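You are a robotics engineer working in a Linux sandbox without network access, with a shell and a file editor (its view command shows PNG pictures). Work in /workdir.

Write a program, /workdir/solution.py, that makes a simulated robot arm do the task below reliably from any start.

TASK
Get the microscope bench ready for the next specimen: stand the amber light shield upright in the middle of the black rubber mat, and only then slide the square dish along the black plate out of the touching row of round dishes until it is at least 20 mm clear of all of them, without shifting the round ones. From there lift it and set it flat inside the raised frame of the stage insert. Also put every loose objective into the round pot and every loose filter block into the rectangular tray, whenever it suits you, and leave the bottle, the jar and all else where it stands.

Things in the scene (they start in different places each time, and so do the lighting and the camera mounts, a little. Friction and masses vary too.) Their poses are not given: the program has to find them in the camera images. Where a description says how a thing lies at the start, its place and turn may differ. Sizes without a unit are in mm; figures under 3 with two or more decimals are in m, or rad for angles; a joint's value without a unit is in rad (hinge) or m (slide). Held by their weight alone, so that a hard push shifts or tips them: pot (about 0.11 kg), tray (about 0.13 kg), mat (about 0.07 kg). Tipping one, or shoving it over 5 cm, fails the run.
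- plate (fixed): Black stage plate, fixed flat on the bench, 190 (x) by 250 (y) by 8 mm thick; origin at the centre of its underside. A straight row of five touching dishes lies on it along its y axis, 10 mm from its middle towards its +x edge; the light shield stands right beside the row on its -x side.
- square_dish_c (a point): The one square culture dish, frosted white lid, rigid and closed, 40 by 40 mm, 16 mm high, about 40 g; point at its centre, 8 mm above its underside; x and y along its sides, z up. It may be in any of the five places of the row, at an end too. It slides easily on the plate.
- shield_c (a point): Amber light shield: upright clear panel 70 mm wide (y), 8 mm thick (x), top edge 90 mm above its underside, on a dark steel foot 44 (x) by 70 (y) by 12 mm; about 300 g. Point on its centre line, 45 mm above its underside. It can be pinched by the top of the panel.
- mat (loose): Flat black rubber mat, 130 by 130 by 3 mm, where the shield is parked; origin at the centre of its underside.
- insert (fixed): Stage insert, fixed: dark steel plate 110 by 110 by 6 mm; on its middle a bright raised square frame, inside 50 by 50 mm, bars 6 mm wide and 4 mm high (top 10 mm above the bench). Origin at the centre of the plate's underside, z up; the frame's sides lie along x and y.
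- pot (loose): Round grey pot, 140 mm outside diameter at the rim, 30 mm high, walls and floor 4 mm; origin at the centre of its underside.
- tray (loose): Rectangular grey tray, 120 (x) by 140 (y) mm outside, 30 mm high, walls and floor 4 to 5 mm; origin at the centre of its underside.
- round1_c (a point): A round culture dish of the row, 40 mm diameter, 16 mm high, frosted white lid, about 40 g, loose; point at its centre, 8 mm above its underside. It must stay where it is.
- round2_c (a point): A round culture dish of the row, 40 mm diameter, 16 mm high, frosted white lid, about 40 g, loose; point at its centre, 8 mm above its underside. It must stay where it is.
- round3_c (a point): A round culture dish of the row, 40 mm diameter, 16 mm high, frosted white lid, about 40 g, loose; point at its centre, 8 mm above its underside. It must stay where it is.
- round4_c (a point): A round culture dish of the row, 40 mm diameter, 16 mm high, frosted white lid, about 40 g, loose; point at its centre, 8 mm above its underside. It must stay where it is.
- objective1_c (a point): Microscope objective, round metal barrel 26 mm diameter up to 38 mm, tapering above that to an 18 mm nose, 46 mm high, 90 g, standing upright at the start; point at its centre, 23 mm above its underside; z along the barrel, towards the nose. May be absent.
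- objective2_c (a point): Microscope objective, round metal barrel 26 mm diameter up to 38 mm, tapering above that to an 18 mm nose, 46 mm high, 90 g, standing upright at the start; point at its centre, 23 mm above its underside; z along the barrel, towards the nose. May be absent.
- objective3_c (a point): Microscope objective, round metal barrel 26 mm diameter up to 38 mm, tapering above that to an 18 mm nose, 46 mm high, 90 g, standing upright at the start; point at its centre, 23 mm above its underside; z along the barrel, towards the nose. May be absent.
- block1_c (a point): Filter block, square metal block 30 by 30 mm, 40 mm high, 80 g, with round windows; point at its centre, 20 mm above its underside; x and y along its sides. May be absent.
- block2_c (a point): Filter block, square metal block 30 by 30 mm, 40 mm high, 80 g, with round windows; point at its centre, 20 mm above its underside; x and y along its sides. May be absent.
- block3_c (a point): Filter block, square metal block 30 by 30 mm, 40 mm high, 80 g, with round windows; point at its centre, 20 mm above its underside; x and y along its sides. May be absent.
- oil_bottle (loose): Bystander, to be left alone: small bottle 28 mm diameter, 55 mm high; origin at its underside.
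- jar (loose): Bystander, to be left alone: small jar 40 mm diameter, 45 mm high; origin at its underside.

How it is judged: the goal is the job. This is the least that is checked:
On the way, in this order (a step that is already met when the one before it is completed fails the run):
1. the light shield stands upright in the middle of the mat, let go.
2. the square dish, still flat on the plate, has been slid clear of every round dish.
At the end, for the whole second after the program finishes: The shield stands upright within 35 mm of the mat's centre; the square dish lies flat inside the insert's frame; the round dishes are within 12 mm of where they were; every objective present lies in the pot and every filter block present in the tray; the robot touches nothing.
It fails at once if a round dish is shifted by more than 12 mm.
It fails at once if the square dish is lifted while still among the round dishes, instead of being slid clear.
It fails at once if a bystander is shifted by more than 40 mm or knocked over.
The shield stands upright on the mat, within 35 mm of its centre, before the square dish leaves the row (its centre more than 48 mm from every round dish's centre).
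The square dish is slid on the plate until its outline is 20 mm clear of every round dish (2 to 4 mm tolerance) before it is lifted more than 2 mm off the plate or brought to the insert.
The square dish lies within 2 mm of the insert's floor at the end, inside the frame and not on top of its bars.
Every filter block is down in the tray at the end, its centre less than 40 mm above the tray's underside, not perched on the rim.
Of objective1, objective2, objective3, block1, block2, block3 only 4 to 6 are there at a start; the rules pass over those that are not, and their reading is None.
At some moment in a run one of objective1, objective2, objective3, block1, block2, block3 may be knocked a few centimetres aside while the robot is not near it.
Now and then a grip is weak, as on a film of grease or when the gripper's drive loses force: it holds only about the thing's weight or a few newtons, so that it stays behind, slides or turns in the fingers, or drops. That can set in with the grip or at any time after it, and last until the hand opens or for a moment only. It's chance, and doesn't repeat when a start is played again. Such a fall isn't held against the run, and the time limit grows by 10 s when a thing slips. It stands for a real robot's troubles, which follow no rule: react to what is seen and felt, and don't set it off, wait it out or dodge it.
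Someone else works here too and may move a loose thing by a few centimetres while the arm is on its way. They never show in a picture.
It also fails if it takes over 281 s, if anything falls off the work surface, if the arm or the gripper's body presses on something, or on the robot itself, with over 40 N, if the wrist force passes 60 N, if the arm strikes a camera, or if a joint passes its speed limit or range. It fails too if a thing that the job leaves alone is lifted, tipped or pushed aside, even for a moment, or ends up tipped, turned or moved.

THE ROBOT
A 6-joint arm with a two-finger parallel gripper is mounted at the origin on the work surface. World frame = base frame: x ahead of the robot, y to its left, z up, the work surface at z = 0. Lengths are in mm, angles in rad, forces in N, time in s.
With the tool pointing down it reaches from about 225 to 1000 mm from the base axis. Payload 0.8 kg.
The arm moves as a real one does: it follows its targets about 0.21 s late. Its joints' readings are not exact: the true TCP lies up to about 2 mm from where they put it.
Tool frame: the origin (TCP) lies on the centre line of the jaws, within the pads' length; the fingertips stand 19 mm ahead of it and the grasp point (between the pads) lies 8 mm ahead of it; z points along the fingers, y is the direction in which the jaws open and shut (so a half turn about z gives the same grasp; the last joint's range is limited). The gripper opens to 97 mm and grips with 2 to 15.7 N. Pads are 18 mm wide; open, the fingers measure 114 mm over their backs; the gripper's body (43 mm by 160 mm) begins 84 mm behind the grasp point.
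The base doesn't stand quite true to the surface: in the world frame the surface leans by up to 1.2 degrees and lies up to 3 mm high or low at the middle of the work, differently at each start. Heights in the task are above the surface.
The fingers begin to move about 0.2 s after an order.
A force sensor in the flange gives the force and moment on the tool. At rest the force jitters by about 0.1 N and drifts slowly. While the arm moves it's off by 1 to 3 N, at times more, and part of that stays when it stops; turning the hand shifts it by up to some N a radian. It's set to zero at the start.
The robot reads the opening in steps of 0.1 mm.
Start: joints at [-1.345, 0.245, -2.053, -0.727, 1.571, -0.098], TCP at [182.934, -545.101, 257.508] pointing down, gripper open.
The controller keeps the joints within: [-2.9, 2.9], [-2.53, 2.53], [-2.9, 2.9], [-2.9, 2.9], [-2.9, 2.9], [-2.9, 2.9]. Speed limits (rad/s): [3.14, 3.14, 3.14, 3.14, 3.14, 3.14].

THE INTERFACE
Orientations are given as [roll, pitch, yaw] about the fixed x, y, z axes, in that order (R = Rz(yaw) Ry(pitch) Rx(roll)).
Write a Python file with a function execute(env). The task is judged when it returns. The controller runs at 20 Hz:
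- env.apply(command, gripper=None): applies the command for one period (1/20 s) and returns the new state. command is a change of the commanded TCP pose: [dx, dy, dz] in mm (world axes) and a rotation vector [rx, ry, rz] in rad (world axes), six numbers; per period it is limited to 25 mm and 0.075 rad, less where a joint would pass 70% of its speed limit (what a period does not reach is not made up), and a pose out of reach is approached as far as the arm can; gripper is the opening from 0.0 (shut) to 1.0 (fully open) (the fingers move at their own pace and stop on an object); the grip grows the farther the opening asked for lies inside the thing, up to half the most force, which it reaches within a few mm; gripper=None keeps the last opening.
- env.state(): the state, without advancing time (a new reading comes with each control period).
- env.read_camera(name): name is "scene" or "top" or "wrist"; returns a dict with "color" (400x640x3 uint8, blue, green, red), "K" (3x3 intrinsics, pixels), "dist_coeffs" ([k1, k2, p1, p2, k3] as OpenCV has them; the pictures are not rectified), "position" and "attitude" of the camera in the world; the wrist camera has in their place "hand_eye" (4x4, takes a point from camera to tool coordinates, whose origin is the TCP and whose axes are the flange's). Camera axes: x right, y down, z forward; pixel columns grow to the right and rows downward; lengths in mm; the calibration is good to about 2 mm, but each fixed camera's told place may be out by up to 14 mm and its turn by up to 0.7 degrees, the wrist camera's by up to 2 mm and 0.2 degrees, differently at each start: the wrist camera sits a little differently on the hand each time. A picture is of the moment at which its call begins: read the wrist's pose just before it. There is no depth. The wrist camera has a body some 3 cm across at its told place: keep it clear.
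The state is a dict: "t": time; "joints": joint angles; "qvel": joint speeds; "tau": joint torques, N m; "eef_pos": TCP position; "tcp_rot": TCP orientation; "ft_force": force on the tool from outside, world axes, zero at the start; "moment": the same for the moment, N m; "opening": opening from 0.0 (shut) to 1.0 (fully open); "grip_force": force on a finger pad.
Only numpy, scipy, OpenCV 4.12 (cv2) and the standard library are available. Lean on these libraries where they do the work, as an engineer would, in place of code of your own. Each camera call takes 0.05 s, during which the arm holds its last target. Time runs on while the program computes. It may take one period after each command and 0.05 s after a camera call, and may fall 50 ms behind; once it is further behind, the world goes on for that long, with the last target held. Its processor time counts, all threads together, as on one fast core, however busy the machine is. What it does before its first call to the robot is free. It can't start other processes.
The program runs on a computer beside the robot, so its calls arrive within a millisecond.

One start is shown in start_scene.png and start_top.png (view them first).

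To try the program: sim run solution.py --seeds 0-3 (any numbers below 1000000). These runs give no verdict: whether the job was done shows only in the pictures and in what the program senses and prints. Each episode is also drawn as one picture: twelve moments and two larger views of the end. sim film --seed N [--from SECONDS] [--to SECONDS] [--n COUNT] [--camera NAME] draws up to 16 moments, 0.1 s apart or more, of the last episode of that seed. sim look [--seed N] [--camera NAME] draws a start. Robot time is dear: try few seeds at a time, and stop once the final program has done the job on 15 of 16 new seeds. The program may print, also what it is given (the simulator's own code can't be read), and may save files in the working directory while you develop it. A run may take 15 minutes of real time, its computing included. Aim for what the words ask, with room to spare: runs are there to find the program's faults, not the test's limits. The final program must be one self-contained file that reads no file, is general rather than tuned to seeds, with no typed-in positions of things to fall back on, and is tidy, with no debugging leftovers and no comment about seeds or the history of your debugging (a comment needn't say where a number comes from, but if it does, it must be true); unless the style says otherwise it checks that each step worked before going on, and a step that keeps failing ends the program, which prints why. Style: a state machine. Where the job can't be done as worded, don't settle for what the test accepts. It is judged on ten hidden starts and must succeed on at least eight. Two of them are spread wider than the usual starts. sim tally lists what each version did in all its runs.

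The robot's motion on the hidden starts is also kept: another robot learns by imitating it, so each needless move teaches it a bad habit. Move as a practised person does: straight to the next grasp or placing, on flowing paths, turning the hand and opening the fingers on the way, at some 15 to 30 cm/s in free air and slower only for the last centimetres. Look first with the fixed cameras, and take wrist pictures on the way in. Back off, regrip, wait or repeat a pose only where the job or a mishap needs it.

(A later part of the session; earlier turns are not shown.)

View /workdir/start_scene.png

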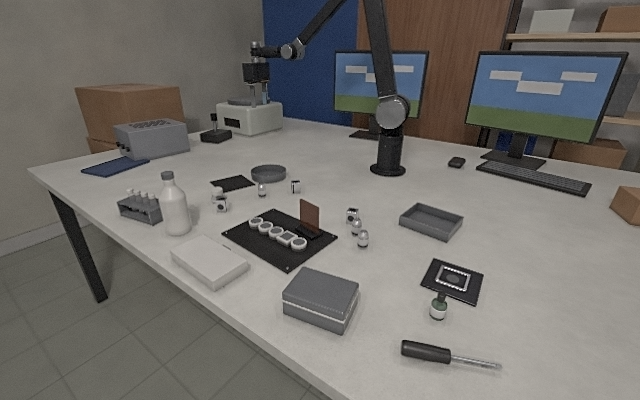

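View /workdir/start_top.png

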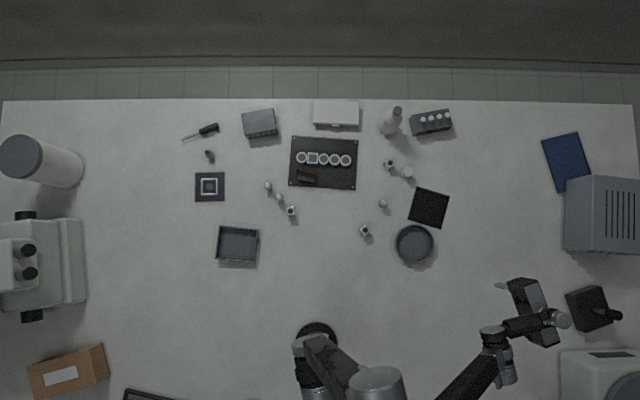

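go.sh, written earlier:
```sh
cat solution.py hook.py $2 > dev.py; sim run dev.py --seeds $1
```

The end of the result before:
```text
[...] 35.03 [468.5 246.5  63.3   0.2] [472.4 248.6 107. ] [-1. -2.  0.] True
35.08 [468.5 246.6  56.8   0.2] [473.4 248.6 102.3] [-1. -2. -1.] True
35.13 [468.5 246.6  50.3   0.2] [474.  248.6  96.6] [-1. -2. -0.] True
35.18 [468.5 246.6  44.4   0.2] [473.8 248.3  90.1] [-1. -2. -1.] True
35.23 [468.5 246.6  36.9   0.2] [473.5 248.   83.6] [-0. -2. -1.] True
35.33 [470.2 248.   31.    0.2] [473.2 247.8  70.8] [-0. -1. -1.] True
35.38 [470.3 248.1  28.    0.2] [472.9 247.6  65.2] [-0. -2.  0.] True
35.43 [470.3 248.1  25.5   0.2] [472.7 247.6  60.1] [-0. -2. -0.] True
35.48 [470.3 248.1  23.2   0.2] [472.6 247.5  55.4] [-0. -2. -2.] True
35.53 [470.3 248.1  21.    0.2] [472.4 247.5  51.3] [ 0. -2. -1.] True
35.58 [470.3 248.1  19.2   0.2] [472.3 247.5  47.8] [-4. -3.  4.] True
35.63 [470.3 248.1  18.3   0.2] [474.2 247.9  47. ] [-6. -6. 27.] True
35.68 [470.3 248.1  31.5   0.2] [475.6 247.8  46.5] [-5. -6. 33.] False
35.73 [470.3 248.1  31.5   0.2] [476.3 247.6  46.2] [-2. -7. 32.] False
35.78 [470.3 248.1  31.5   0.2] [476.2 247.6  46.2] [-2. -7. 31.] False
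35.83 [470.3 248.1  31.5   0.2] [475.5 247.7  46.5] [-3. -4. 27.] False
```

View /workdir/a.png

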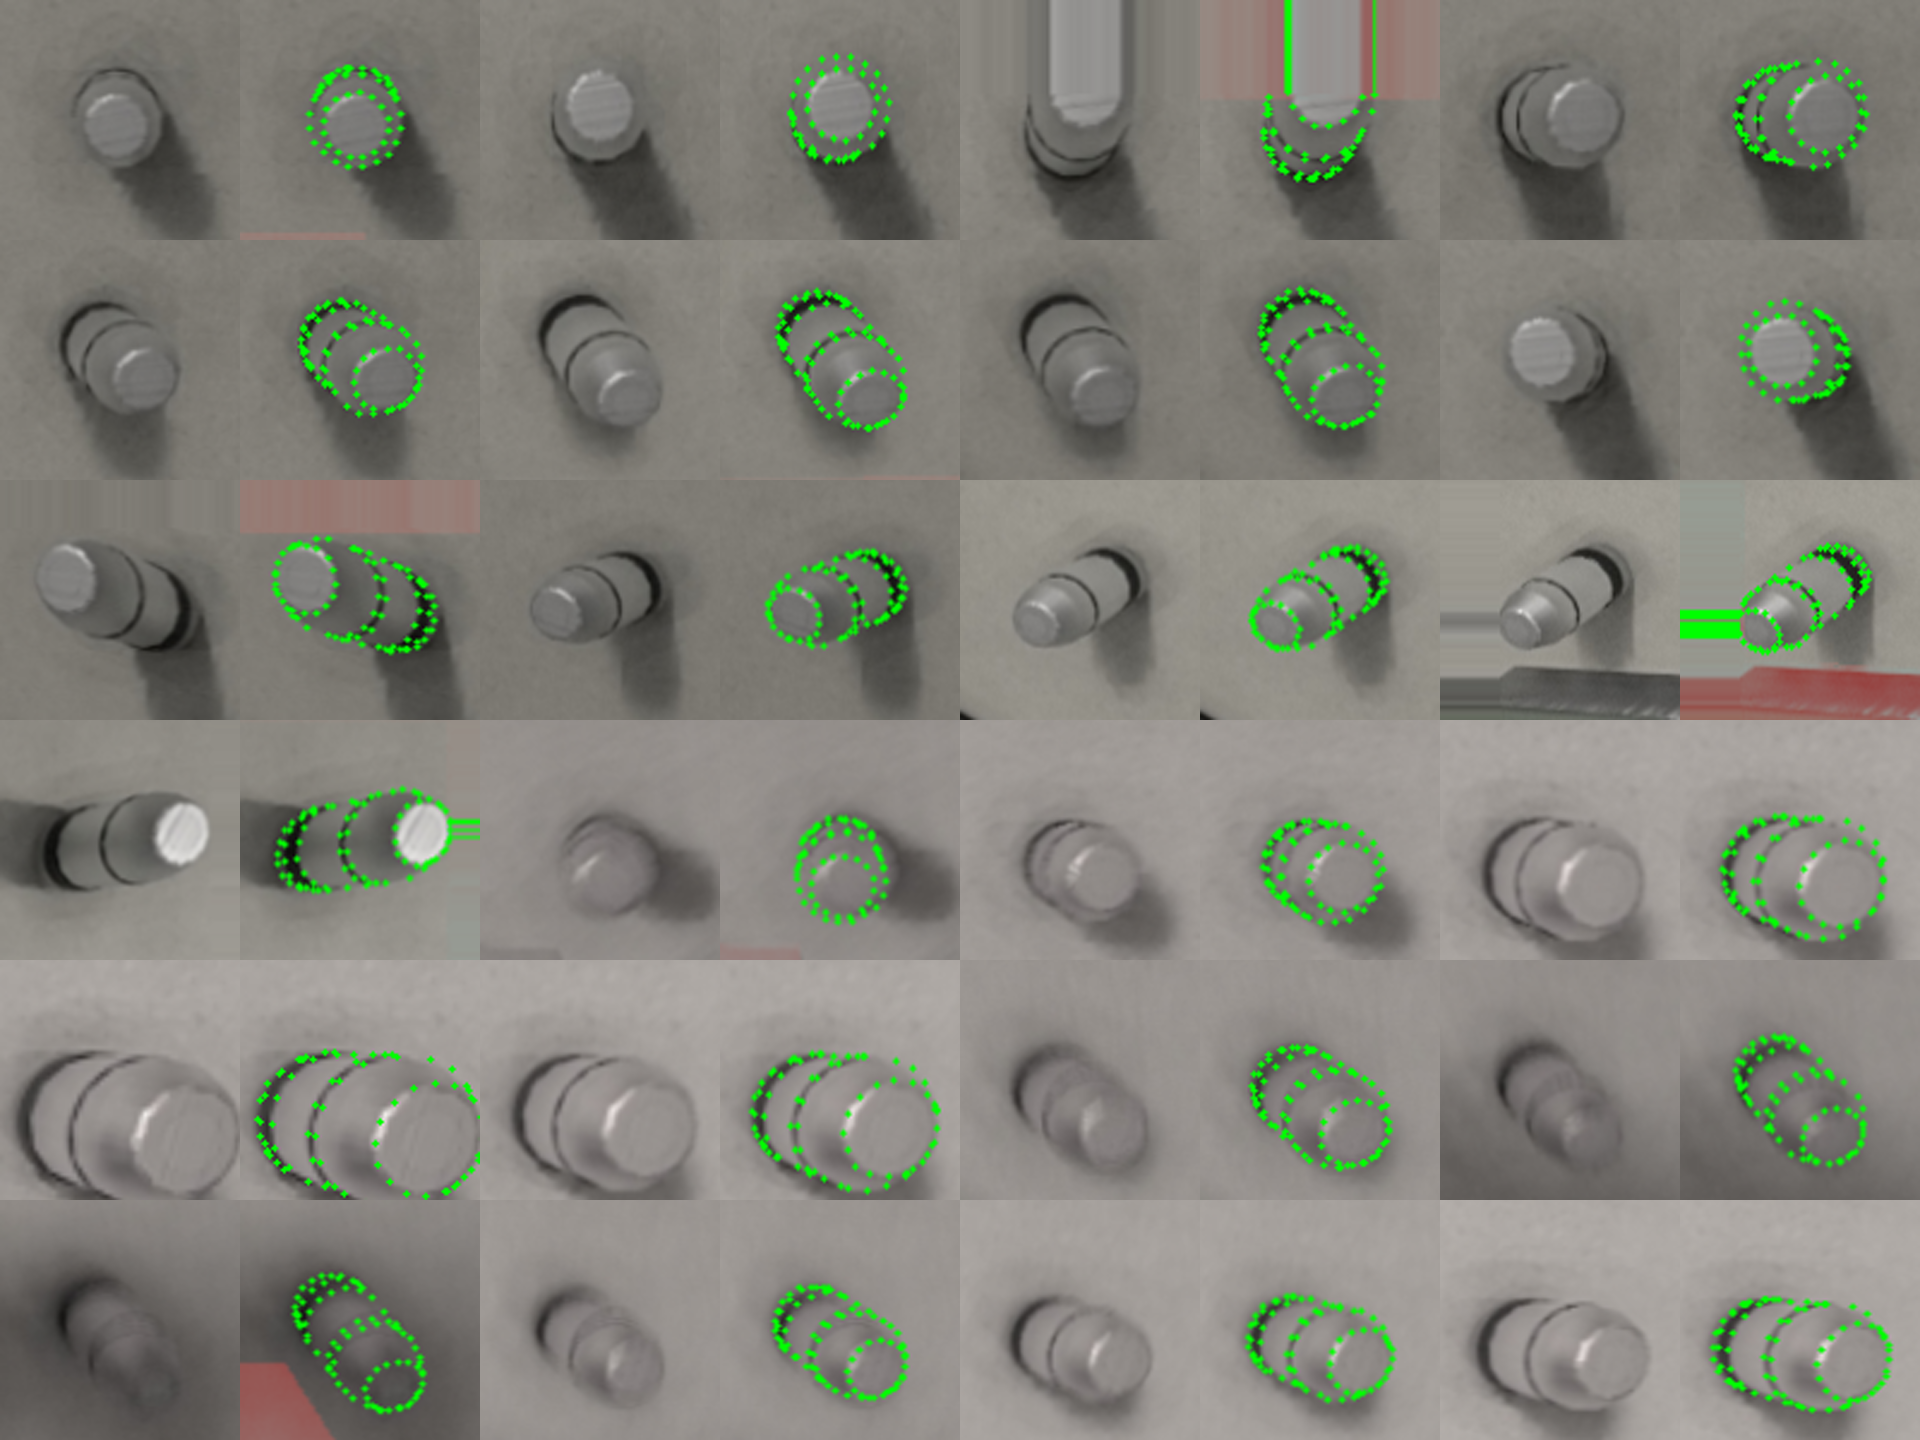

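```bash
cd /workdir && sed -n 1,700p solution.py
```

```bash
cd /workdir && cat hook.py go.sh rp.py ends.py pl.py; ls
```

```text
"""Get the microscope bench ready: park the shield, slide and seat the dish, put the parts away.

Things are found by matching 3-D edge models, first in the fixed cameras and then in wrist
pictures taken on the way. A state machine (Job) picks and places them one by one.

Lengths are in mm and angles in rad. Places are in the bench frame, whose z = 0 is the work
surface. A hand pose is (x, y, height of the fingertips, yaw), with the hand pointing down.
"""
import itertools
import time

import cv2
import numpy as np
from scipy.optimize import least_squares
from scipy.spatial import cKDTree
from scipy.spatial.transform import Rotation

cv2.setNumThreads(1)

UP = np.array([0.0, 0.0, 1.0])
QUARTER, HALF, FULL = np.pi / 2, np.pi, 2 * np.pi

PERIOD = 0.05
THINKING_TIME = 0.03          # share of a period given to working on pictures
MAX_OPENING = 97.0
FINGERTIP = 19.0              # ahead of the TCP
SPEED, ACCELERATION = 280.0, 700.0
SLIDE_SPEED, LANDING_SPEED = 100.0, 45.0
TURN_RADIUS = 230.0           # a turn of the hand is timed like an arc of this radius
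LAST_JOINT_RANGE = 2.6
TRAVEL_HEIGHT = 60.0          # clears every small thing, known or not
BUMP_FORCE = 7.0
ROW_GAP = 22.0                # least gap to the round dishes before the square one is lifted
SLIDE_ENDS = (-60.0, 70.0)    # plate x to which the dish is slid, on either side of the row
WORK_ZONE = np.array([[160.0, -680.0], [775.0, 680.0]])      # corners of the area searched
MAX_TRIES = 5
TIME_LIMIT = 270.0

FIXTURES = ("plate", "insert", "pot", "mat", "tray")
FLOORS = {"plate": 8.0, "insert": 6.0, "mat": 3.0, "pot": 4.0, "tray": 4.0}
BYSTANDERS = ("jar", "bottle")
PARTS = ("objective", "block")
SMALL = PARTS + BYSTANDERS
FAR_SCORES = {"objective": 0.22, "block": 0.31, "jar": 0.24, "bottle": 0.28}    # least, in the fixed cameras
DISHES = ("round", "square")
POSTURES = {"objective": ("objective", "objective lying"), "block": ("block", "block lying"),
            "square": ("square", "square upturned"), "shield": ("shield",)}
HOMES = {"shield": "mat", "square": "insert", "objective": "pot", "block": "tray"}
# Roomy places for three parts, in the container's frame.
SLOTS = {"pot": [(31, 0), (-15.5, 27), (-15.5, -27)], "tray": [(-22, -28), (-22, 28), (24, 0)]}
# Height of the fingertips above the underside of the thing they grip.
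GRIP_HEIGHT = {"shield": 66, "square": 8, "square upturned": 8, "objective": 15, "objective lying": 5,
               "block": 15, "block lying": 7}
GRASP_SPARE, RELEASE_SPARE = 16.0, 10.0       # opening beyond the thing's width


class Failure(Exception):
    """The job can't go on."""


# ---------------------------------------------------------------------------- geometry

def rot_z(yaw):
    c, s = np.cos(yaw), np.sin(yaw)
    return np.array([[c, -s, 0.0], [s, c, 0.0], [0.0, 0.0, 1.0]])


def turn(points, yaw):
    return np.asarray(points, float) @ rot_z(yaw)[:2, :2].T


def wrap(angle, period=FULL):
    return (angle + period / 2) % period - period / 2


def apart(a, b):
    return float(np.hypot(a[0] - b[0], a[1] - b[1]))


def lattice(*axes):
    return np.array(list(itertools.product(*axes)), float)


def disc(radius, step):
    """Level offsets on a grid that fill a disc."""
    ticks = np.arange(-(radius // step), radius // step + 1) * step
    x, y = np.meshgrid(ticks, ticks)
    return np.stack([x, y, 0 * x], -1)[np.hypot(x, y) <= 1.1 * radius]


def finish(work):
    """Run a piece of picture work (a generator) to its end at once."""
    try:
        while True:
            next(work)
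    except StopIteration as done:
        return done.value


# ---------------------------------------------------------------------------- edge models
# A model is a table of edge samples, one to a row: point, tangent (as long as the piece of edge
# it stands for, times its weight), the normals of the two faces that meet there, the direction
# of the brighter side (zero if unknown), and whether it shows only as part of the outline.
# "outside" is +1 where the outside is the brighter side, -1 where it is the darker.

def edge(point, tangent, face_a, face_b, bright=(0, 0, 0), outline=False):
    return np.r_[point, tangent, face_a, face_b, bright, outline]


def line(a, b, step, face_a, face_b, weight=1.0, **looks):
    count = max(2, round(np.linalg.norm(b - a) / step))
    return [edge(a + (b - a) * (i + 0.5) / count, weight * (b - a) / count, face_a, face_b, **looks)
            for i in range(count)]


def sides(sx, sy):
    """For each side of a rectangle: its two ends, its outward normal and that of the next side."""
    corners = np.array([[sx, -sy, 0], [sx, sy, 0], [-sx, sy, 0], [-sx, -sy, 0]]) / 2
    return [(corners[i], corners[(i + 1) % 4], *rot_z(i * QUARTER).T[:2]) for i in range(4)]


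def square_mark(sx, sy, z, step, outside=0, weight=1.0):
    return [row for a, b, normal, _ in sides(sx, sy)
            for row in line(a + z * UP, b + z * UP, step, UP, UP, weight, bright=outside * normal)]


def round_mark(r, z, count, outside=0, weight=1.0):
    frames = [rot_z(i * FULL / count).T for i in range(count)]
    return [edge(r * out + z * UP, along * weight * FULL * r / count, UP, UP, outside * out)
            for out, along, _ in frames]


def band_edge(r, z, count, above, weight=1.0):
    """An edge round the side of a cylinder; above is +1 if it is brighter above, -1 if darker."""
    frames = [rot_z(i * FULL / count).T for i in range(count)]
    return [edge(r * out + z * UP, along * weight * FULL * r / count, out, out, above * UP)
            for out, along, _ in frames]


def box_outline(sx, sy, z0, z1, step, outside=0, weight=1.0):
    rows = []
    for a, b, normal, beside in sides(sx, sy):
        for p, q, other in ((a + z1 * UP, b + z1 * UP, UP), (a + z0 * UP, b + z0 * UP, -UP),
                            (b + z0 * UP, b + z1 * UP, beside)):
            rows += line(p, q, step, normal, other, weight, bright=outside * (normal + other), outline=True)
    return rows


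def round_outline(profile, count, step, outside=0, weight=1.0):
    """The outline of a body of revolution, given by (radius, z) pairs from the bottom up."""
    slopes = np.diff(np.array(profile, float), axis=0)
    normals = [-UP] + [np.array([dz, 0, -dr]) / np.hypot(dr, dz) for dr, dz in slopes] + [UP]
    pitch = FULL / count
    rows = []
    for angle in np.arange(count) * pitch:
        frame, before, after = rot_z(angle), rot_z(angle - pitch / 2), rot_z(angle + pitch / 2)
        points = [frame @ (r, 0, z) for r, z in profile]
        for i, (r, _) in enumerate(profile):
            a, b = frame @ normals[i], frame @ normals[i + 1]
            rows.append(edge(points[i], frame[:, 1] * r * pitch * weight, a, b, outside * (a + b), True))
            if i:
                rows += line(points[i - 1], points[i], step, before @ normals[i], after @ normals[i], weight,
                             bright=outside * a, outline=True)
    return rows


def laid_down(rows, length, radius):
    """The model of an upright body, tipped over so that its axis lies along x."""
    table = np.array(rows)
    vectors = table[:, :15].reshape(-1, 5, 3)[:, :, [2, 1, 0]] * (1, 1, -1)
    vectors[:, 0] += (-length / 2, 0, radius)
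    return list(np.c_[vectors.reshape(-1, 15), table[:, 15]])


class Shape:
    def __init__(self, rows, size, good, period=0.0, channel="grey"):
        table = np.array(rows)
        self.point, self.tangent, self.face_a, self.face_b, self.bright = np.split(table[:, :15], 5, axis=1)
        self.outline = table[:, 15] > 0
        self.size = np.array(size, float)
        self.good = good          # least score that counts as a sighting in a wrist picture
        self.period = period      # turn after which it looks the same; zero for a round thing
        self.channel = channel
        self.radius = np.hypot(*size[:2]) / 2 if period else size[0] / 2

    def yaws(self, step):
        """All turns worth trying, the rim moving by about step from one to the next."""
        count = max(1, int(np.ceil(self.period * self.radius / step)))
        return np.arange(count) * self.period / count

    def yaws_near(self, yaw, step, count=1):
        return yaw + np.arange(-count, count + 1) * step / self.radius if self.period else [0.0]


def objective_edges(band_weights):
    """The barrel's outline and the edges of its two dark bands."""
    rows = round_outline([(12, 2), (13, 7), (13, 38), (9, 46)], 20, 7)
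    for z, above, weight in zip((6.5, 12.5, 30, 33), (-1, +1, -1, +1), band_weights):
        rows += band_edge(13, z, 16, above, weight)
    return rows


SHAPES = {
    "plate": Shape(box_outline(190, 250, 0, 8, 12, +1), (190, 250, 8), 0.42, HALF),
    "mat": Shape(box_outline(130, 130, 0, 3, 9, +1), (130, 130, 3), 0.45, QUARTER),
    "insert": Shape(box_outline(110, 110, 0, 6, 10, +1) + square_mark(62, 62, 10, 8, -1)
                    + square_mark(50, 50, 10, 8, +1), (110, 110, 10), 0.42, QUARTER),
    "pot": Shape(round_outline([(66, 0), (69.5, 30)], 48, 12, +1) + round_mark(65.7, 30, 32, 0, 0.4),
                 (140, 140, 30), 0.36),
    "tray": Shape(box_outline(120, 140, 0, 30, 10, +1) + square_mark(112, 132, 30, 14, 0, 0.4),
                  (120, 140, 30), 0.36, HALF),
    "shield": Shape(box_outline(8, 70, 12, 90, 6, -1), (44, 70, 90), 0.33, HALF, "amber"),
    "square": Shape(square_mark(40, 40, 16, 5) + square_mark(30, 30, 16, 5, +1, 1.5), (40, 40, 16), 0.52, QUARTER),
    "square upturned": Shape(box_outline(40, 40, 0, 16, 6, 0, 0.6) + square_mark(39.5, 39.5, 16, 5),
                             (40, 40, 16), 0.38, QUARTER),
    "round": Shape(round_mark(20, 16, 28) + round_mark(15, 16, 24, +1, 1.5), (40, 40, 16), 0.52),
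    "objective": Shape(objective_edges((0.5, 1, 0.5, 0.5)) + round_mark(9, 46, 16), (26, 26, 46), 0.33),
    "objective lying": Shape(laid_down(objective_edges((1.2, 1.2, 0.8, 0.8)), 46, 13), (46, 26, 26), 0.34, FULL),
    "block": Shape(box_outline(30, 30, 0, 40, 6, 0, 0.6) + square_mark(29.5, 29.5, 40, 5, 0, 0.7)
                   + round_mark(9.8, 40, 16, +1, 1.5), (30, 30, 40), 0.38, QUARTER),
    "block lying": Shape(box_outline(40, 30, 0, 30, 6) + square_mark(39.5, 29.5, 30, 5), (40, 30, 30), 0.42, HALF),
    "jar": Shape(round_outline([(20, 3), (20, 28)], 24, 8, 0, 0.5) + round_outline([(17, 34), (17, 45)], 24, 6, -1)
                 + round_mark(17, 45, 24), (40, 40, 45), 0.25),
    "bottle": Shape(round_outline([(14, 6), (14, 32), (7, 40)], 20, 8) + band_edge(14, 8.5, 16, +1)
                    + band_edge(14, 28.5, 16, -1, 1.5) + round_outline([(7, 42), (7, 55)], 16, 6, +1, 1.5),
                    (28, 28, 55), 0.33),
}


# ---------------------------------------------------------------------------- pictures

class View:
    """One picture, with its camera's pose in the bench frame."""

    def __init__(self, shot, rotation, position, scale=1.0):
        self.color = cv2.resize(shot["color"], None, fx=scale, fy=scale,
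                                interpolation=cv2.INTER_AREA if scale < 1 else cv2.INTER_CUBIC)
        self.focal = (np.diag(shot["K"])[:2] * scale).tolist()
        self.centre = ((shot["K"][:2, 2] + 0.5) * scale - 0.5).tolist()
        self.radial = shot["dist_coeffs"][[0, 1, 4]].tolist()
        self.rotation, self.position = rotation, position
        self.valid = np.zeros(self.color.shape[:2], np.uint8)
        self.valid[3:-3, 3:-3] = 1
        self.grey = cv2.cvtColor(self.color, cv2.COLOR_BGR2GRAY).astype(np.float32)
        self.fields = {}

    def pixels(self, x, y, z):
        z = np.maximum(z, 1.0)
        x, y = x / z, y / z
        r2 = np.minimum(x * x + y * y, 3.0)
        gain = 1 + r2 * (self.radial[0] + r2 * (self.radial[1] + r2 * self.radial[2]))
        return self.focal[0] * x * gain + self.centre[0], self.focal[1] * y * gain + self.centre[1]

    def project(self, points):
        local = (np.asarray(points, float) - self.position) @ self.rotation
        return np.stack(self.pixels(*np.moveaxis(local, -1, 0)), -1)

    def sample(self, image, points):
        """The picture's values at points in space; zero outside the picture."""
        u, v = np.round(self.project(points)).astype(int).T
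        inside = (u >= 0) & (u < image.shape[1]) & (v >= 0) & (v < image.shape[0])
        return image[v * inside, u * inside] * inside

    def hide(self, solids):
        """Leave out of the matching whatever lies behind these convex point sets."""
        for points in solids:
            hull = cv2.convexHull(np.clip(self.project(points), -3000, 3000).astype(np.int32))
            cv2.fillConvexPoly(self.valid, hull, 0)

    def busy(self, points):
        """Whether the picture shows anything but bare bench around each point."""
        if "busy" not in self.fields:
            fine, broad = (cv2.GaussianBlur(self.grey, (0, 0), sigma) for sigma in (1, 3))
            reach = 2 * int(12 * self.focal[0] / self.position[2]) + 1
            self.fields["busy"] = cv2.blur(np.abs(fine - broad) / (broad + 1), (reach, reach)) > 0.012
        return self.sample(self.fields["busy"] & (self.valid > 0), points) > 0

    def field(self, channel, coarse):
        """Edge strength, evened out for contrast: with its sign (two planes) and without (two more)."""
        if (channel, coarse) in self.fields:
            return self.fields[channel, coarse]
        if coarse:
            field = cv2.GaussianBlur(self.field(channel, False), (0, 0), 1.5)
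        else:
            if channel == "amber":
                image = cv2.transform(self.color.astype(np.float32), np.array([[-0.5, -0.5, 1.0]]))
                image, noise = cv2.GaussianBlur(image, (0, 0), 1.0), 1.0
            else:
                image, noise = cv2.GaussianBlur(self.grey, (0, 0), 0.6), 2.5
            gx, gy = cv2.Sobel(image, -1, 1, 0, scale=0.125), cv2.Sobel(image, -1, 0, 1, scale=0.125)
            size = cv2.magnitude(gx, gy) + 1e-3
            gain = 1 / (cv2.dilate(size, np.ones((3, 3))) + noise)
            squared = gain / size
            field = cv2.merge([gx * gain, gy * gain, (gx * gx - gy * gy) * squared, 2 * gx * gy * squared])
        self.fields[channel, coarse] = field
        return field

    def edges(self, shape, origin, yaw):
        """The model's edges that face this camera: points, normals in the picture, weights, known signs."""
        frame = rot_z(yaw)
        ray = (self.position - origin) @ frame - shape.point
        a, b = (np.einsum("ij,ij->i", ray, face) > 0 for face in (shape.face_a, shape.face_b))
        keep = np.where(shape.outline, a != b, a | b)
        points, bright = shape.point[keep] @ frame.T + origin, shape.bright[keep] @ frame.T
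        at, along, aside = self.project([points, points + 0.01 * shape.tangent[keep] @ frame.T, points + 0.01 * bright])
        length = np.linalg.norm(along - at, axis=1) + 1e-9
        normal = (along - at)[:, ::-1] * (1, -1) / length[:, None]
        normal[np.einsum("ij,ij->i", normal, aside - at) < 0] *= -1
        return points, normal, length / length.sum(), bright.any(axis=1)
< truncated lines 310-426 >
...xcess, 0), axis=-1) + np.minimum(excess.max(axis=-1), 0)

    def gap(self, points):
        """Like distance, but a container counts with its wall only."""
        half_wall = {"pot": 4.5, "tray": 2.5}.get(self.kind)
        return np.abs(self.distance(points) + half_wall) - half_wall if half_wall else self.distance(points)

    def footprint(self):
        """Points round the outline, in the thing's own frame."""
        if self.shape.period:
            return lattice((-0.5, 0, 0.5), (-0.5, 0, 0.5)) * self.shape.size[:2]
        return np.array([turn((self.shape.radius, 0), angle) for angle in np.arange(10) * FULL / 10])

    def solids(self, grow=1.0):
        """Convex point sets that cover the thing."""
        outline, height = self.footprint() * grow, self.shape.size[2]
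        pieces = [(outline, 12), (outline * (0.2, 1), height)] if self.kind == "shield" else [(outline, height)]
        return [np.array([(x, y, z) for x, y in turn(points, self.yaw) for z in (0, top)]) + self.origin
                for points, top in pieces]

    def width_across(self, hand_yaw):
        """What the jaws measure when they close on the thing at this yaw."""
        if self.kind == "shield":
            return 8.0
        return self.shape.size[int(abs(wrap(hand_yaw - self.yaw, HALF)) < QUARTER / 2)]

    def move_with(self, hand):
        self.origin = np.r_[hand[:2] + turn(self.in_hand[:2], hand[3]), hand[2] - self.in_hand[2]]
        self.yaw = hand[3] + self.in_hand[3]

    def put(self, origin, yaw):
        self.origin, self.yaw, self.track = np.array(origin, float), yaw, object()


class Calibration:
    """The bench's plane and the wrist camera's errors, from things seen from several places.

    The values: the bench's height and two slopes, the camera's shift (2) and turn (3) in the tool
    frame, and the time by which the exposure makes a picture lag.
    """
    PIVOT = np.array([550.0, 0.0, 0.0])
    SPREAD = np.array([2.5, 0.012, 0.012, 1.5, 1.5, 0.003, 0.003, 0.005, 0.012])
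    NOISE = {"round": 0.6, "square": 0.6, "insert": 0.4, "mat": 0.7, "block": 1.0, "objective": 1.2}

    def __init__(self):
        self.values = np.zeros(len(self.SPREAD))
        self.rays = []

    @classmethod
    def frame(cls, plane):
        """Rotation and translation from the bench frame to the world."""
        rotation = Rotation.from_rotvec([plane[2], -plane[1], 0.0]).as_matrix()
        return rotation, cls.PIVOT + plane[0] * UP - rotation @ cls.PIVOT

    def camera(self, values, mount, axes, tool, tcp, velocity, spin):
        """The wrist camera's place and given axes in the bench frame; also for stacks of tool poses."""
        rotation, shift = self.frame(values)
        tool = Rotation.from_rotvec(-values[8] * spin).as_matrix() @ tool
        place = tcp - values[8] * velocity + tool @ (mount + (*values[3:5], 0.0))
        return (place - shift) @ rotation, rotation.T @ tool @ Rotation.from_rotvec(values[5:8]).as_matrix() @ axes

    def note(self, view, thing):
        point = thing.origin + thing.shape.size[2] * UP
        ray = view.hand_eye[:3, :3] @ view.rotation.T @ (point - view.position)
        self.rays.append((thing.track, point[2], self.NOISE[thing.kind], view.hand_eye[:3, 3], ray[:, None],
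                          *view.motion))

    def update(self):
        """Choose the values with which the rays to each thing best meet at its known height."""
        if len(self.rays) < 4:
            return
        tracks, *columns = zip(*self.rays)
        height, noise, mounts, *rays = map(np.array, columns)
        numbers = {}
        group = np.array([numbers.setdefault(track, len(numbers)) for track in tracks])

        def residuals(scaled):
            place, direction = self.camera(scaled * self.SPREAD, mounts[-1], *rays)
            hits = place[:, :2] + direction[:, :2, 0] * ((height - place[:, 2]) / direction[:, 2, 0])[:, None]
            means = np.stack([np.bincount(group, axis) for axis in hits.T], -1) / np.bincount(group)[:, None]
            return np.r_[((hits - means[group]) / noise[:, None]).ravel(), scaled]

        self.values = least_squares(residuals, self.values / self.SPREAD, loss="soft_l1", max_nfev=3).x * self.SPREAD


class Bench:
    """The things on the bench, as the cameras have shown them."""

    def __init__(self):
        self.things = []
        self.held = None
        self.calibration = Calibration()
        self.mounts = {}              # poses of the fixed cameras
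        self.refuted = []             # places where a thing made out from afar proved not to be
        self.clutter = None
        self.version = 0
        self.cells = lattice(*(np.arange(low, high, 3.0) for low, high in WORK_ZONE.T), (0,))

    def __getitem__(self, name):
        for thing in self.things:
            if thing.name == name:
                return thing
        raise Failure(f"no {name} is to be seen")

    def all(self, *names):
        return [thing for thing in self.things if thing.name in names]

    def standing(self, but=None):
        return [thing for thing in self.things if thing not in (self.held, but) and not thing.lost]

    def floor(self, points):
        heights = [FLOORS[thing.kind] * (thing.distance(points) < 0) for thing in self.all(*FIXTURES)]
        return np.max(heights, axis=0)

    def free_cells(self, view, cells, but=None, fixtures=True):
        """The cells where the picture shows something that no known thing accounts for."""
        cells = cells[view.busy(cells + 22 * UP)]
        for thing in self.standing(but):
            if fixtures or thing.kind not in FIXTURES:
                cells = cells[thing.distance(cells) > 10]
        return np.c_[cells[:, :2], self.floor(cells)]

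    # ---- fixed cameras

    def survey(self, shots):
        """Find everything in the first pictures of the two fixed cameras."""
        self.things = []
        views = [View(shot, Rotation.from_euler("xyz", shot["attitude"]).as_matrix(), shot["position"])
                              for shot in shots]
        top = views[0]
        self.find_fixtures([top], ("plate", "insert", "mat", "pot"))
        self.align(views, 70)
        self.find_fixtures(views, ("tray",))      # from above alone, a closed box may pass for it
        self.align(views, 12)
        self.mounts = [(view.rotation, view.position) for view in views]
        self.find_row(views)
        self.look_far(shots, SMALL)
        far = lattice(np.arange(WORK_ZONE[0, 0], WORK_ZONE[1, 0] + 150, 12), np.arange(*WORK_ZONE[:, 1], 12), (0,))
        far = far[top.busy(far) & np.all([thing.distance(far) > 55 for thing in self.things], axis=0)]
        self.clutter = cKDTree(far[:, :2]) if len(far) else None

    def find_fixtures(self, views, kinds):
        top = views[0]
        bare = cv2.morphologyEx(top.grey, cv2.MORPH_CLOSE, np.ones((91, 91)))
        dark = cv2.blur((top.grey < 0.9 * bare).astype(np.float32), (23, 23))
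        cells = lattice(*(np.arange(low + 50, high - 50, 7.0) for low, high in WORK_ZONE.T), (0,))
        cells = cells[top.sample(dark, cells) > 0.55]
        for kind in kinds:
            for thing in self.things:
                cells = cells[thing.distance(cells) > 30]
            fits = finish(scan(views, [kind], cells, lambda kind: 0.26, step=7.0, spacing=60.0))
            if not fits:
                raise Failure(f"the fixed cameras show no {kind}")
            self.things.append(Thing(kind, fits[0].origin, fits[0].yaw))

    def align(self, views, radius):
        """Adjust the fixed cameras' poses and the fixtures' places until both pictures agree."""
        fixtures, seen = self.all(*FIXTURES), []
        for view, thing in itertools.product(views, fixtures):
            fit = polish([view], best_fit([view], thing.kind, thing.origin, thing.shape.yaws_near(thing.yaw, 5),
                                          disc(radius if view is views[1] else 12, 4)), 4)
            if fit.score > 0.35:
                seen.append((view, thing, view.project(Thing(fit.kind, fit.origin, fit.yaw).solids()[0])))
        cameras = [(view.rotation, view.position) for view in views]
        places = [(thing.origin, thing.yaw, Thing(thing.kind, (0, 0, 0), 0).solids()[0]) for thing in fixtures]

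        def residuals(change):
            for view, (rotation, position), step in zip(views, cameras, change[:12].reshape(2, 6)):
                view.rotation = cv2.Rodrigues(0.012 * step[:3])[0] @ rotation
                view.position = position + 12 * step[3:]
            points = {}
            for thing, (origin, yaw, solid), step in zip(fixtures, places, change[12:].reshape(-1, 3)):
                thing.origin = origin + (*(30 * step[:2]), 0)
                thing.yaw = yaw + 0.05 * step[2] * bool(thing.shape.period)
                points[thing] = solid @ rot_z(thing.yaw).T + thing.origin
            return np.concatenate([(view.project(points[thing]) - pixels).ravel() for view, thing, pixels in seen]
                                  + [change])

        residuals(least_squares(residuals, np.zeros(12 + 3 * len(fixtures)), loss="soft_l1", max_nfev=5).x)

    def find_row(self, views):
        """Find the shield and the five dishes, and turn the plate's x axis away from the shield."""
        plate = self["plate"]
        on_plate = plate.origin + FLOORS["plate"] * UP
        offsets = lattice(np.arange(-70, 71, 3), np.arange(-110, 111, 3), (0,)) @ rot_z(plate.yaw).T
        shield = polish(views, best_fit(views, "shield", on_plate, [plate.yaw], offsets))
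        if shield.score < 0.12:
            raise Failure("the fixed cameras show no shield on the plate")
        if plate.local(shield.origin)[0] > 0:
            plate.yaw = wrap(plate.yaw + HALF)
        self.things.append(Thing("shield", shield.origin, shield.yaw))
        places = [on_plate + rot_z(plate.yaw) @ (10, y, 0) for y in range(-80, 81, 40)]
        scores = np.array([[best_fit(views, kind, place, [plate.yaw], disc(4, 1), False).score for kind in DISHES]
                           for place in places])
        square = np.argmax(scores[:, 1] - scores[:, 0])
        self.things += [Thing(DISHES[int(i == square)], place, plate.yaw) for i, place in enumerate(places)]

    def add_small(self, fits):
        """Enter small things newly found: as missing ones that have moved, or else as new ones."""
        for fit in fits:
            name = fit.kind.split()[0]
            missing = [thing for thing in self.all(name) if thing is not self.held
                       and (thing.lost or thing.misses and apart(thing.origin, fit.origin) < 130)]
            if missing:
                thing = min(missing, key=lambda thing: apart(thing.origin, fit.origin))
                thing.kind, thing.lost, thing.settled, thing.misses = fit.kind, False, False, 0
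                thing.put(fit.origin, fit.yaw)
            elif fit.kind in SMALL and sum(t.sightings > 0 for t in self.all(name)) < (3 if name in PARTS else 1):
                self.things.append(Thing(fit.kind, fit.origin, fit.yaw))
        self.version += 1

    def look_far(self, shots, kinds, arm_solids=()):
        """Look over the whole bench with the fixed cameras for small things not yet accounted for."""
        def least(kind):
            return FAR_SCORES.get(kind, 0.33) + 0.03 * bool(arm_solids)

        plain = View(shots[0], *self.mounts[0])
        views = [View(shot, *mount, 1.4) for shot, mount in zip(shots, self.mounts)]
        for view in (plain, *views):
            view.hide(arm_solids)
        views[1].hide(self["shield"].solids())
        cells = self.free_cells(plain, self.cells)
        for place in self.refuted:
            cells = cells[np.linalg.norm(cells - place, axis=1) > 25]
        names = set()
        for fit in finish(scan(views, kinds, cells, least, coarse=False, spacing=42.0)):
            fits = [fit]
            if fit.kind in BYSTANDERS and (fit.kind in names or any(t.sightings for t in self.all(fit.kind))):
                # There is only one of each bystander, so this is a part or nothing.
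                fits = finish(scan(views, PARTS, fit.origin + disc(12, 3), least, coarse=False))
            names.add(fit.kind)
            self.add_small(fits)

    # ---- wrist camera

    def wrist_view(self, shot, state, before):
        """The view for a wrist picture taken in this state, with the hand and its load left out."""
        hand_eye, dt = shot["hand_eye"], max(state["t"] - before["t"], PERIOD)
        tool, earlier = (Rotation.from_euler("xyz", reading["tcp_rot"]) for reading in (state, before))
        motion = (tool.as_matrix(), state["eef_pos"], (state["eef_pos"] - before["eef_pos"]) / dt,
                  (tool * earlier.inv()).as_rotvec() / dt)
        position, rotation = self.calibration.camera(self.calibration.values, hand_eye[:3, 3], hand_eye[:3, :3], *motion)
        scale = float(np.clip((position[2] - 25) / shot["K"][0, 0] / 0.8, 0.5, 1.0))
        view = View(shot, rotation, position, scale)
        view.motion, view.tcp, view.hand_eye, view.time = motion, state["eef_pos"], hand_eye, state["t"]

        half = state["opening"] * MAX_OPENING / 2
        finger = np.r_[lattice((-10.5, 10.5), (half - 1.5, half + 8), (20,)),
                       lattice((-13, 13), (half - 1.5, half + 13), (-70,))]
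        carriage = lattice((-18, 18), (half - 1.5, half + 40), (-65, -76))
        view.hide([(points * (1, side, 1) - hand_eye[:3, 3]) @ hand_eye[:3, :3] @ rotation.T + position
                   for points in (finger, carriage) for side in (1, -1)])
        view.valid[int(0.93 * len(view.valid)):] = 0
        if self.held:
            view.hide(self.held.solids(1.15))
        return view

    def study(self, view, focus):
        """Picture work: bring what is known up to date with a wrist picture, the things in focus first."""
        rest = sorted(self.things, key=lambda thing: (thing.kind not in FIXTURES, apart(thing.origin, focus[-1].origin)))
        for thing in focus + [thing for thing in rest if thing not in focus]:
            if thing is not self.held and thing in self.things:
                yield from self.follow(view, thing, thing in focus)
        self.calibration.update()
        yield
        if self["plate"].sightings and view.position[2] > 200:
            cells = self.free_cells(view, self.cells[np.linalg.norm(self.cells - view.position * (1, 1, 0), axis=1)
                                                       < 1.1 * view.position[2]])
            fits = yield from scan([view], SMALL, cells, lambda kind: SHAPES[kind].good + 0.08)
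            self.add_small([fit for fit in fits if view.share(SHAPES[fit.kind], fit.origin, fit.yaw) > 0.9])

    def follow(self, view, thing, in_focus):
        """Picture work: find one known thing again, where it was or else nearby."""
        if thing.kind not in FIXTURES and not any(other.sightings for other in self.all(*FIXTURES)):
            return
```

```text

import pickle, os
def execute(env):
    rec={'st':[],'w':[],'fixed':[],'ev':[]}
    job=Job(env); arm=job.arm; bench=job.bench
    class E:
        def state(s): return env.state()
        def apply(s,c,g):
            st=env.apply(c,g); rec['st'].append((st,arm.pose.copy(),arm.sent[0].copy(),g,arm.landing)); return st
        def read_camera(s,n):
            c=env.read_camera(n)
            if n=='wrist': rec['w'].append([dict(arm.state,before=rec['st'][-2][0] if len(rec['st'])>1 else arm.state),c,bench.calibration.values.copy(),snap()])
            else: rec['fixed'].append(c)
            return c
    def snap(): return [(t.kind,t.origin.copy(),t.yaw,t.sightings,t.misses,t.lost,t is bench.held) for t in bench.things]
    job.env=arm.env=E()
    try:
        state=job.survey
        while state:
            rec['ev'].append((arm.now,state.__name__,job.thing and job.thing.kind,arm.measured().round(1),round(arm.width,1)))
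            if 'TRICK' in globals(): TRICK(job,state)
            state=state()
    except Failure as f: print('stopped',f)
    finally:
        print('cal',(bench.calibration.values*[1,57,57,1,1,57,57,57,1000]).round(2))
        print([(t.kind,t.sightings) for t in bench.things if t.kind in SMALL or 'lying' in t.kind])
        rec['end']=snap(); nb={}; rec['rays']=[(nb.setdefault(r[0],len(nb)),)+r[1:] for r in bench.calibration.rays]
        if 'AFTER' in globals(): AFTER(job,rec)
        rec['last']=[env.read_camera(n) for n in('top','scene')]
        for w in rec['w']: w[1]=dict(w[1],color=cv2.imencode('.jpg',w[1]['color'],[1,98])[1])
        os.makedirs('r',exist_ok=True); k=len(os.listdir('r')); pickle.dump(rec,open('r/%d.pkl'%k,'wb')); print('rec',k)
cat solution.py hook.py $2 > dev.py; sim run dev.py --seeds $1
import pickle,sys
from solution import *
np.set_printoptions(suppress=True,linewidth=200)
def load(k): return pickle.load(open('r/%s.pkl'%k,'rb'))
def setup(w):
    s,c,cal,sn=w; b=Bench(); b.calibration.values=cal
    for k,o,y,n,m,l,h in sn:
        t=Thing(k,o,y);t.sightings=n;t.lost=l;b.things.append(t)
        if h:b.held=t
    return b,b.wrist_view(dict(c,color=cv2.imdecode(c['color'],1)),s,s['before'])
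def draw(v,fits,cols=((0,255,0),(0,0,255),(255,0,0))):
    k=640/v.color.shape[1]; im=v.color.copy(); im[v.valid==0,2]=150; im=cv2.resize(im,(640,400))
    for i,f in enumerate(fits):
        for q in v.project(v.edges(SHAPES[f.kind],f.origin,f.yaw)[0]): cv2.circle(im,tuple(((q+.5)*k-.5).round().astype(int).tolist()),1,cols[i%len(cols)],-1)
    return im
def sheet(L,n=3):
    L=L+[0*L[0]]*(-len(L)%n); cv2.imwrite('a.png',np.vstack([np.hstack(L[i:i+n]) for i in range(0,len(L),n)]))
from rp import *
import os
L=[]
for k in range(len(os.listdir('r'))):
    r=load(k); e={t[0]:t for t in r['end']}
    im=np.hstack([cv2.resize(r['last'][0]['color'][100:310,140:500],(480,280),interpolation=cv2.INTER_CUBIC),cv2.resize(r['last'][1]['color'][130:340,150:510],(480,280),interpolation=cv2.INTER_CUBIC)])
    im=cv2.convertScaleAbs(im,alpha=1.3);cv2.putText(im,str(k),(5,20),0,.7,(0,255,255));L.append(im)
    d=e.get('square') or e['square upturned']
    S=r['st'];z=np.array([x[1][2] for x in S]);dz=np.sign(np.round(np.diff(z),1));
    # humps between gripper events
    ev=r['ev'];extra=[]
    for a,b in zip(ev,ev[1:]):
        if a[1] in('reach','carry') and b[1]!='choose' or a[1]=='reach':
            zz=np.array([x[1][2] for x in S if a[0]<=x[0]['t']<=b[0]]); yy=np.array([x[1][3] for x in S if a[0]<=x[0]['t']<=b[0]])
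            if len(zz)<3: continue
            i=np.argmax(np.maximum.accumulate(zz)-zz>3); re=(zz[i:]-np.minimum.accumulate(zz[i:])).max()
            ex=np.abs(np.diff(yy)).sum()-abs(yy[-1]-yy[0])
            if re>4 or ex>.25: extra.append('%s %.0fs up%.0f yaw%.1f'%(a[1],a[0],re,ex))
    print(k,'shield off %.1f dish off %.1f'%(apart(e['shield'][1],e['mat'][1]),apart(d[1],e['insert'][1])),extra,[(b[2],b[3][2]) for a,b in zip(ev,ev[1:]) if a[1]=='carry' and b[1]=='choose'])
sheet(L,2)
import pickle,sys,cv2,numpy as np
r=pickle.load(open('r/%s.pkl'%sys.argv[1],'rb')); t0,t1=(float(sys.argv[2]),float(sys.argv[3])) if len(sys.argv)>2 else (0,r['st'][-1][0]['t'])
S=[x for x in r['st'] if t0<=x[0]['t']<=t1]
T=np.array([x[0]['t'] for x in S]);P=np.array([x[0]['eef_pos'] for x in S]);C=np.array([x[1] for x in S]);F=np.array([x[0]['ft_force'] for x in S])
V=np.gradient(P,T,axis=0)
rows=[('z cmd(b), meas',[C[:,2],P[:,2]-19],0,200),('speed xy, |z|',[np.hypot(V[:,0],V[:,1]),abs(V[:,2])],0,350),('yaw, j6',[C[:,3],[x[0]['joints'][5] for x in S]],-3.2,3.2),('Fz',[F[:,2]],-10,15),('open, grip*5',[[x[0]['opening']*97 for x in S],[x[0]['grip_force']*5 for x in S]],0,100)]
W=1900;im=np.full((220*len(rows),W,3),255,np.uint8);X=lambda t:((np.array(t)-t0)/(t1-t0)*(W-1)).astype(int)
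for e in r['ev']:
    x=int(X(e[0]));cv2.line(im,(x,0),(x,2000),(200,200,200));cv2.putText(im,e[1][:3],(x,25+12*(hash(e[1])%4)),0,.4,(0,0,0))
for w in r['w']: cv2.circle(im,(int(X(w[0]['t'])),215),2,(0,150,0),-1)
for t in range(int(t0),int(t1)+1,2): cv2.putText(im,str(t),(int(X(t)),im.shape[0]-2),0,.4,(0,0,0))
for i,(n,L,a,b) in enumerate(rows):
    cv2.putText(im,'%s [%g,%g]'%(n,a,b),(0,i*220+12),0,.45,(0,0,0));cv2.line(im,(0,i*220+219),(W,i*220+219),(0,0,0))
    for y,c in zip(L,((255,0,0),(0,0,255))): cv2.polylines(im,[np.c_[X(T),(i*220+219-(np.clip(y,a,b)-a)/(b-a)*219).astype(int)]],0,c,1,cv2.LINE_AA)
cv2.imwrite('a.png',im)
for e in r['ev']:
    if t0<=e[0]<=t1: print('%.2f'%e[0],*e[1:])
B.pkl
PP.pkl
S.pkl
a.png
b.png
d
dev.py
drop.py
ends.py
f
fx.pkl
go.sh
hook.py
pics
pl.py
probe.py
probe2.py
r
rp.py
solution.py
start_scene.png
start_top.png
t1.py
t10.py
t11.py
t12.py
t13.py
t14.py
t15.py
t2.py
t3.py
t4.py
t5.py
t6.py
t7.py
t8.py
t9.py
touch.py
vis.py
```

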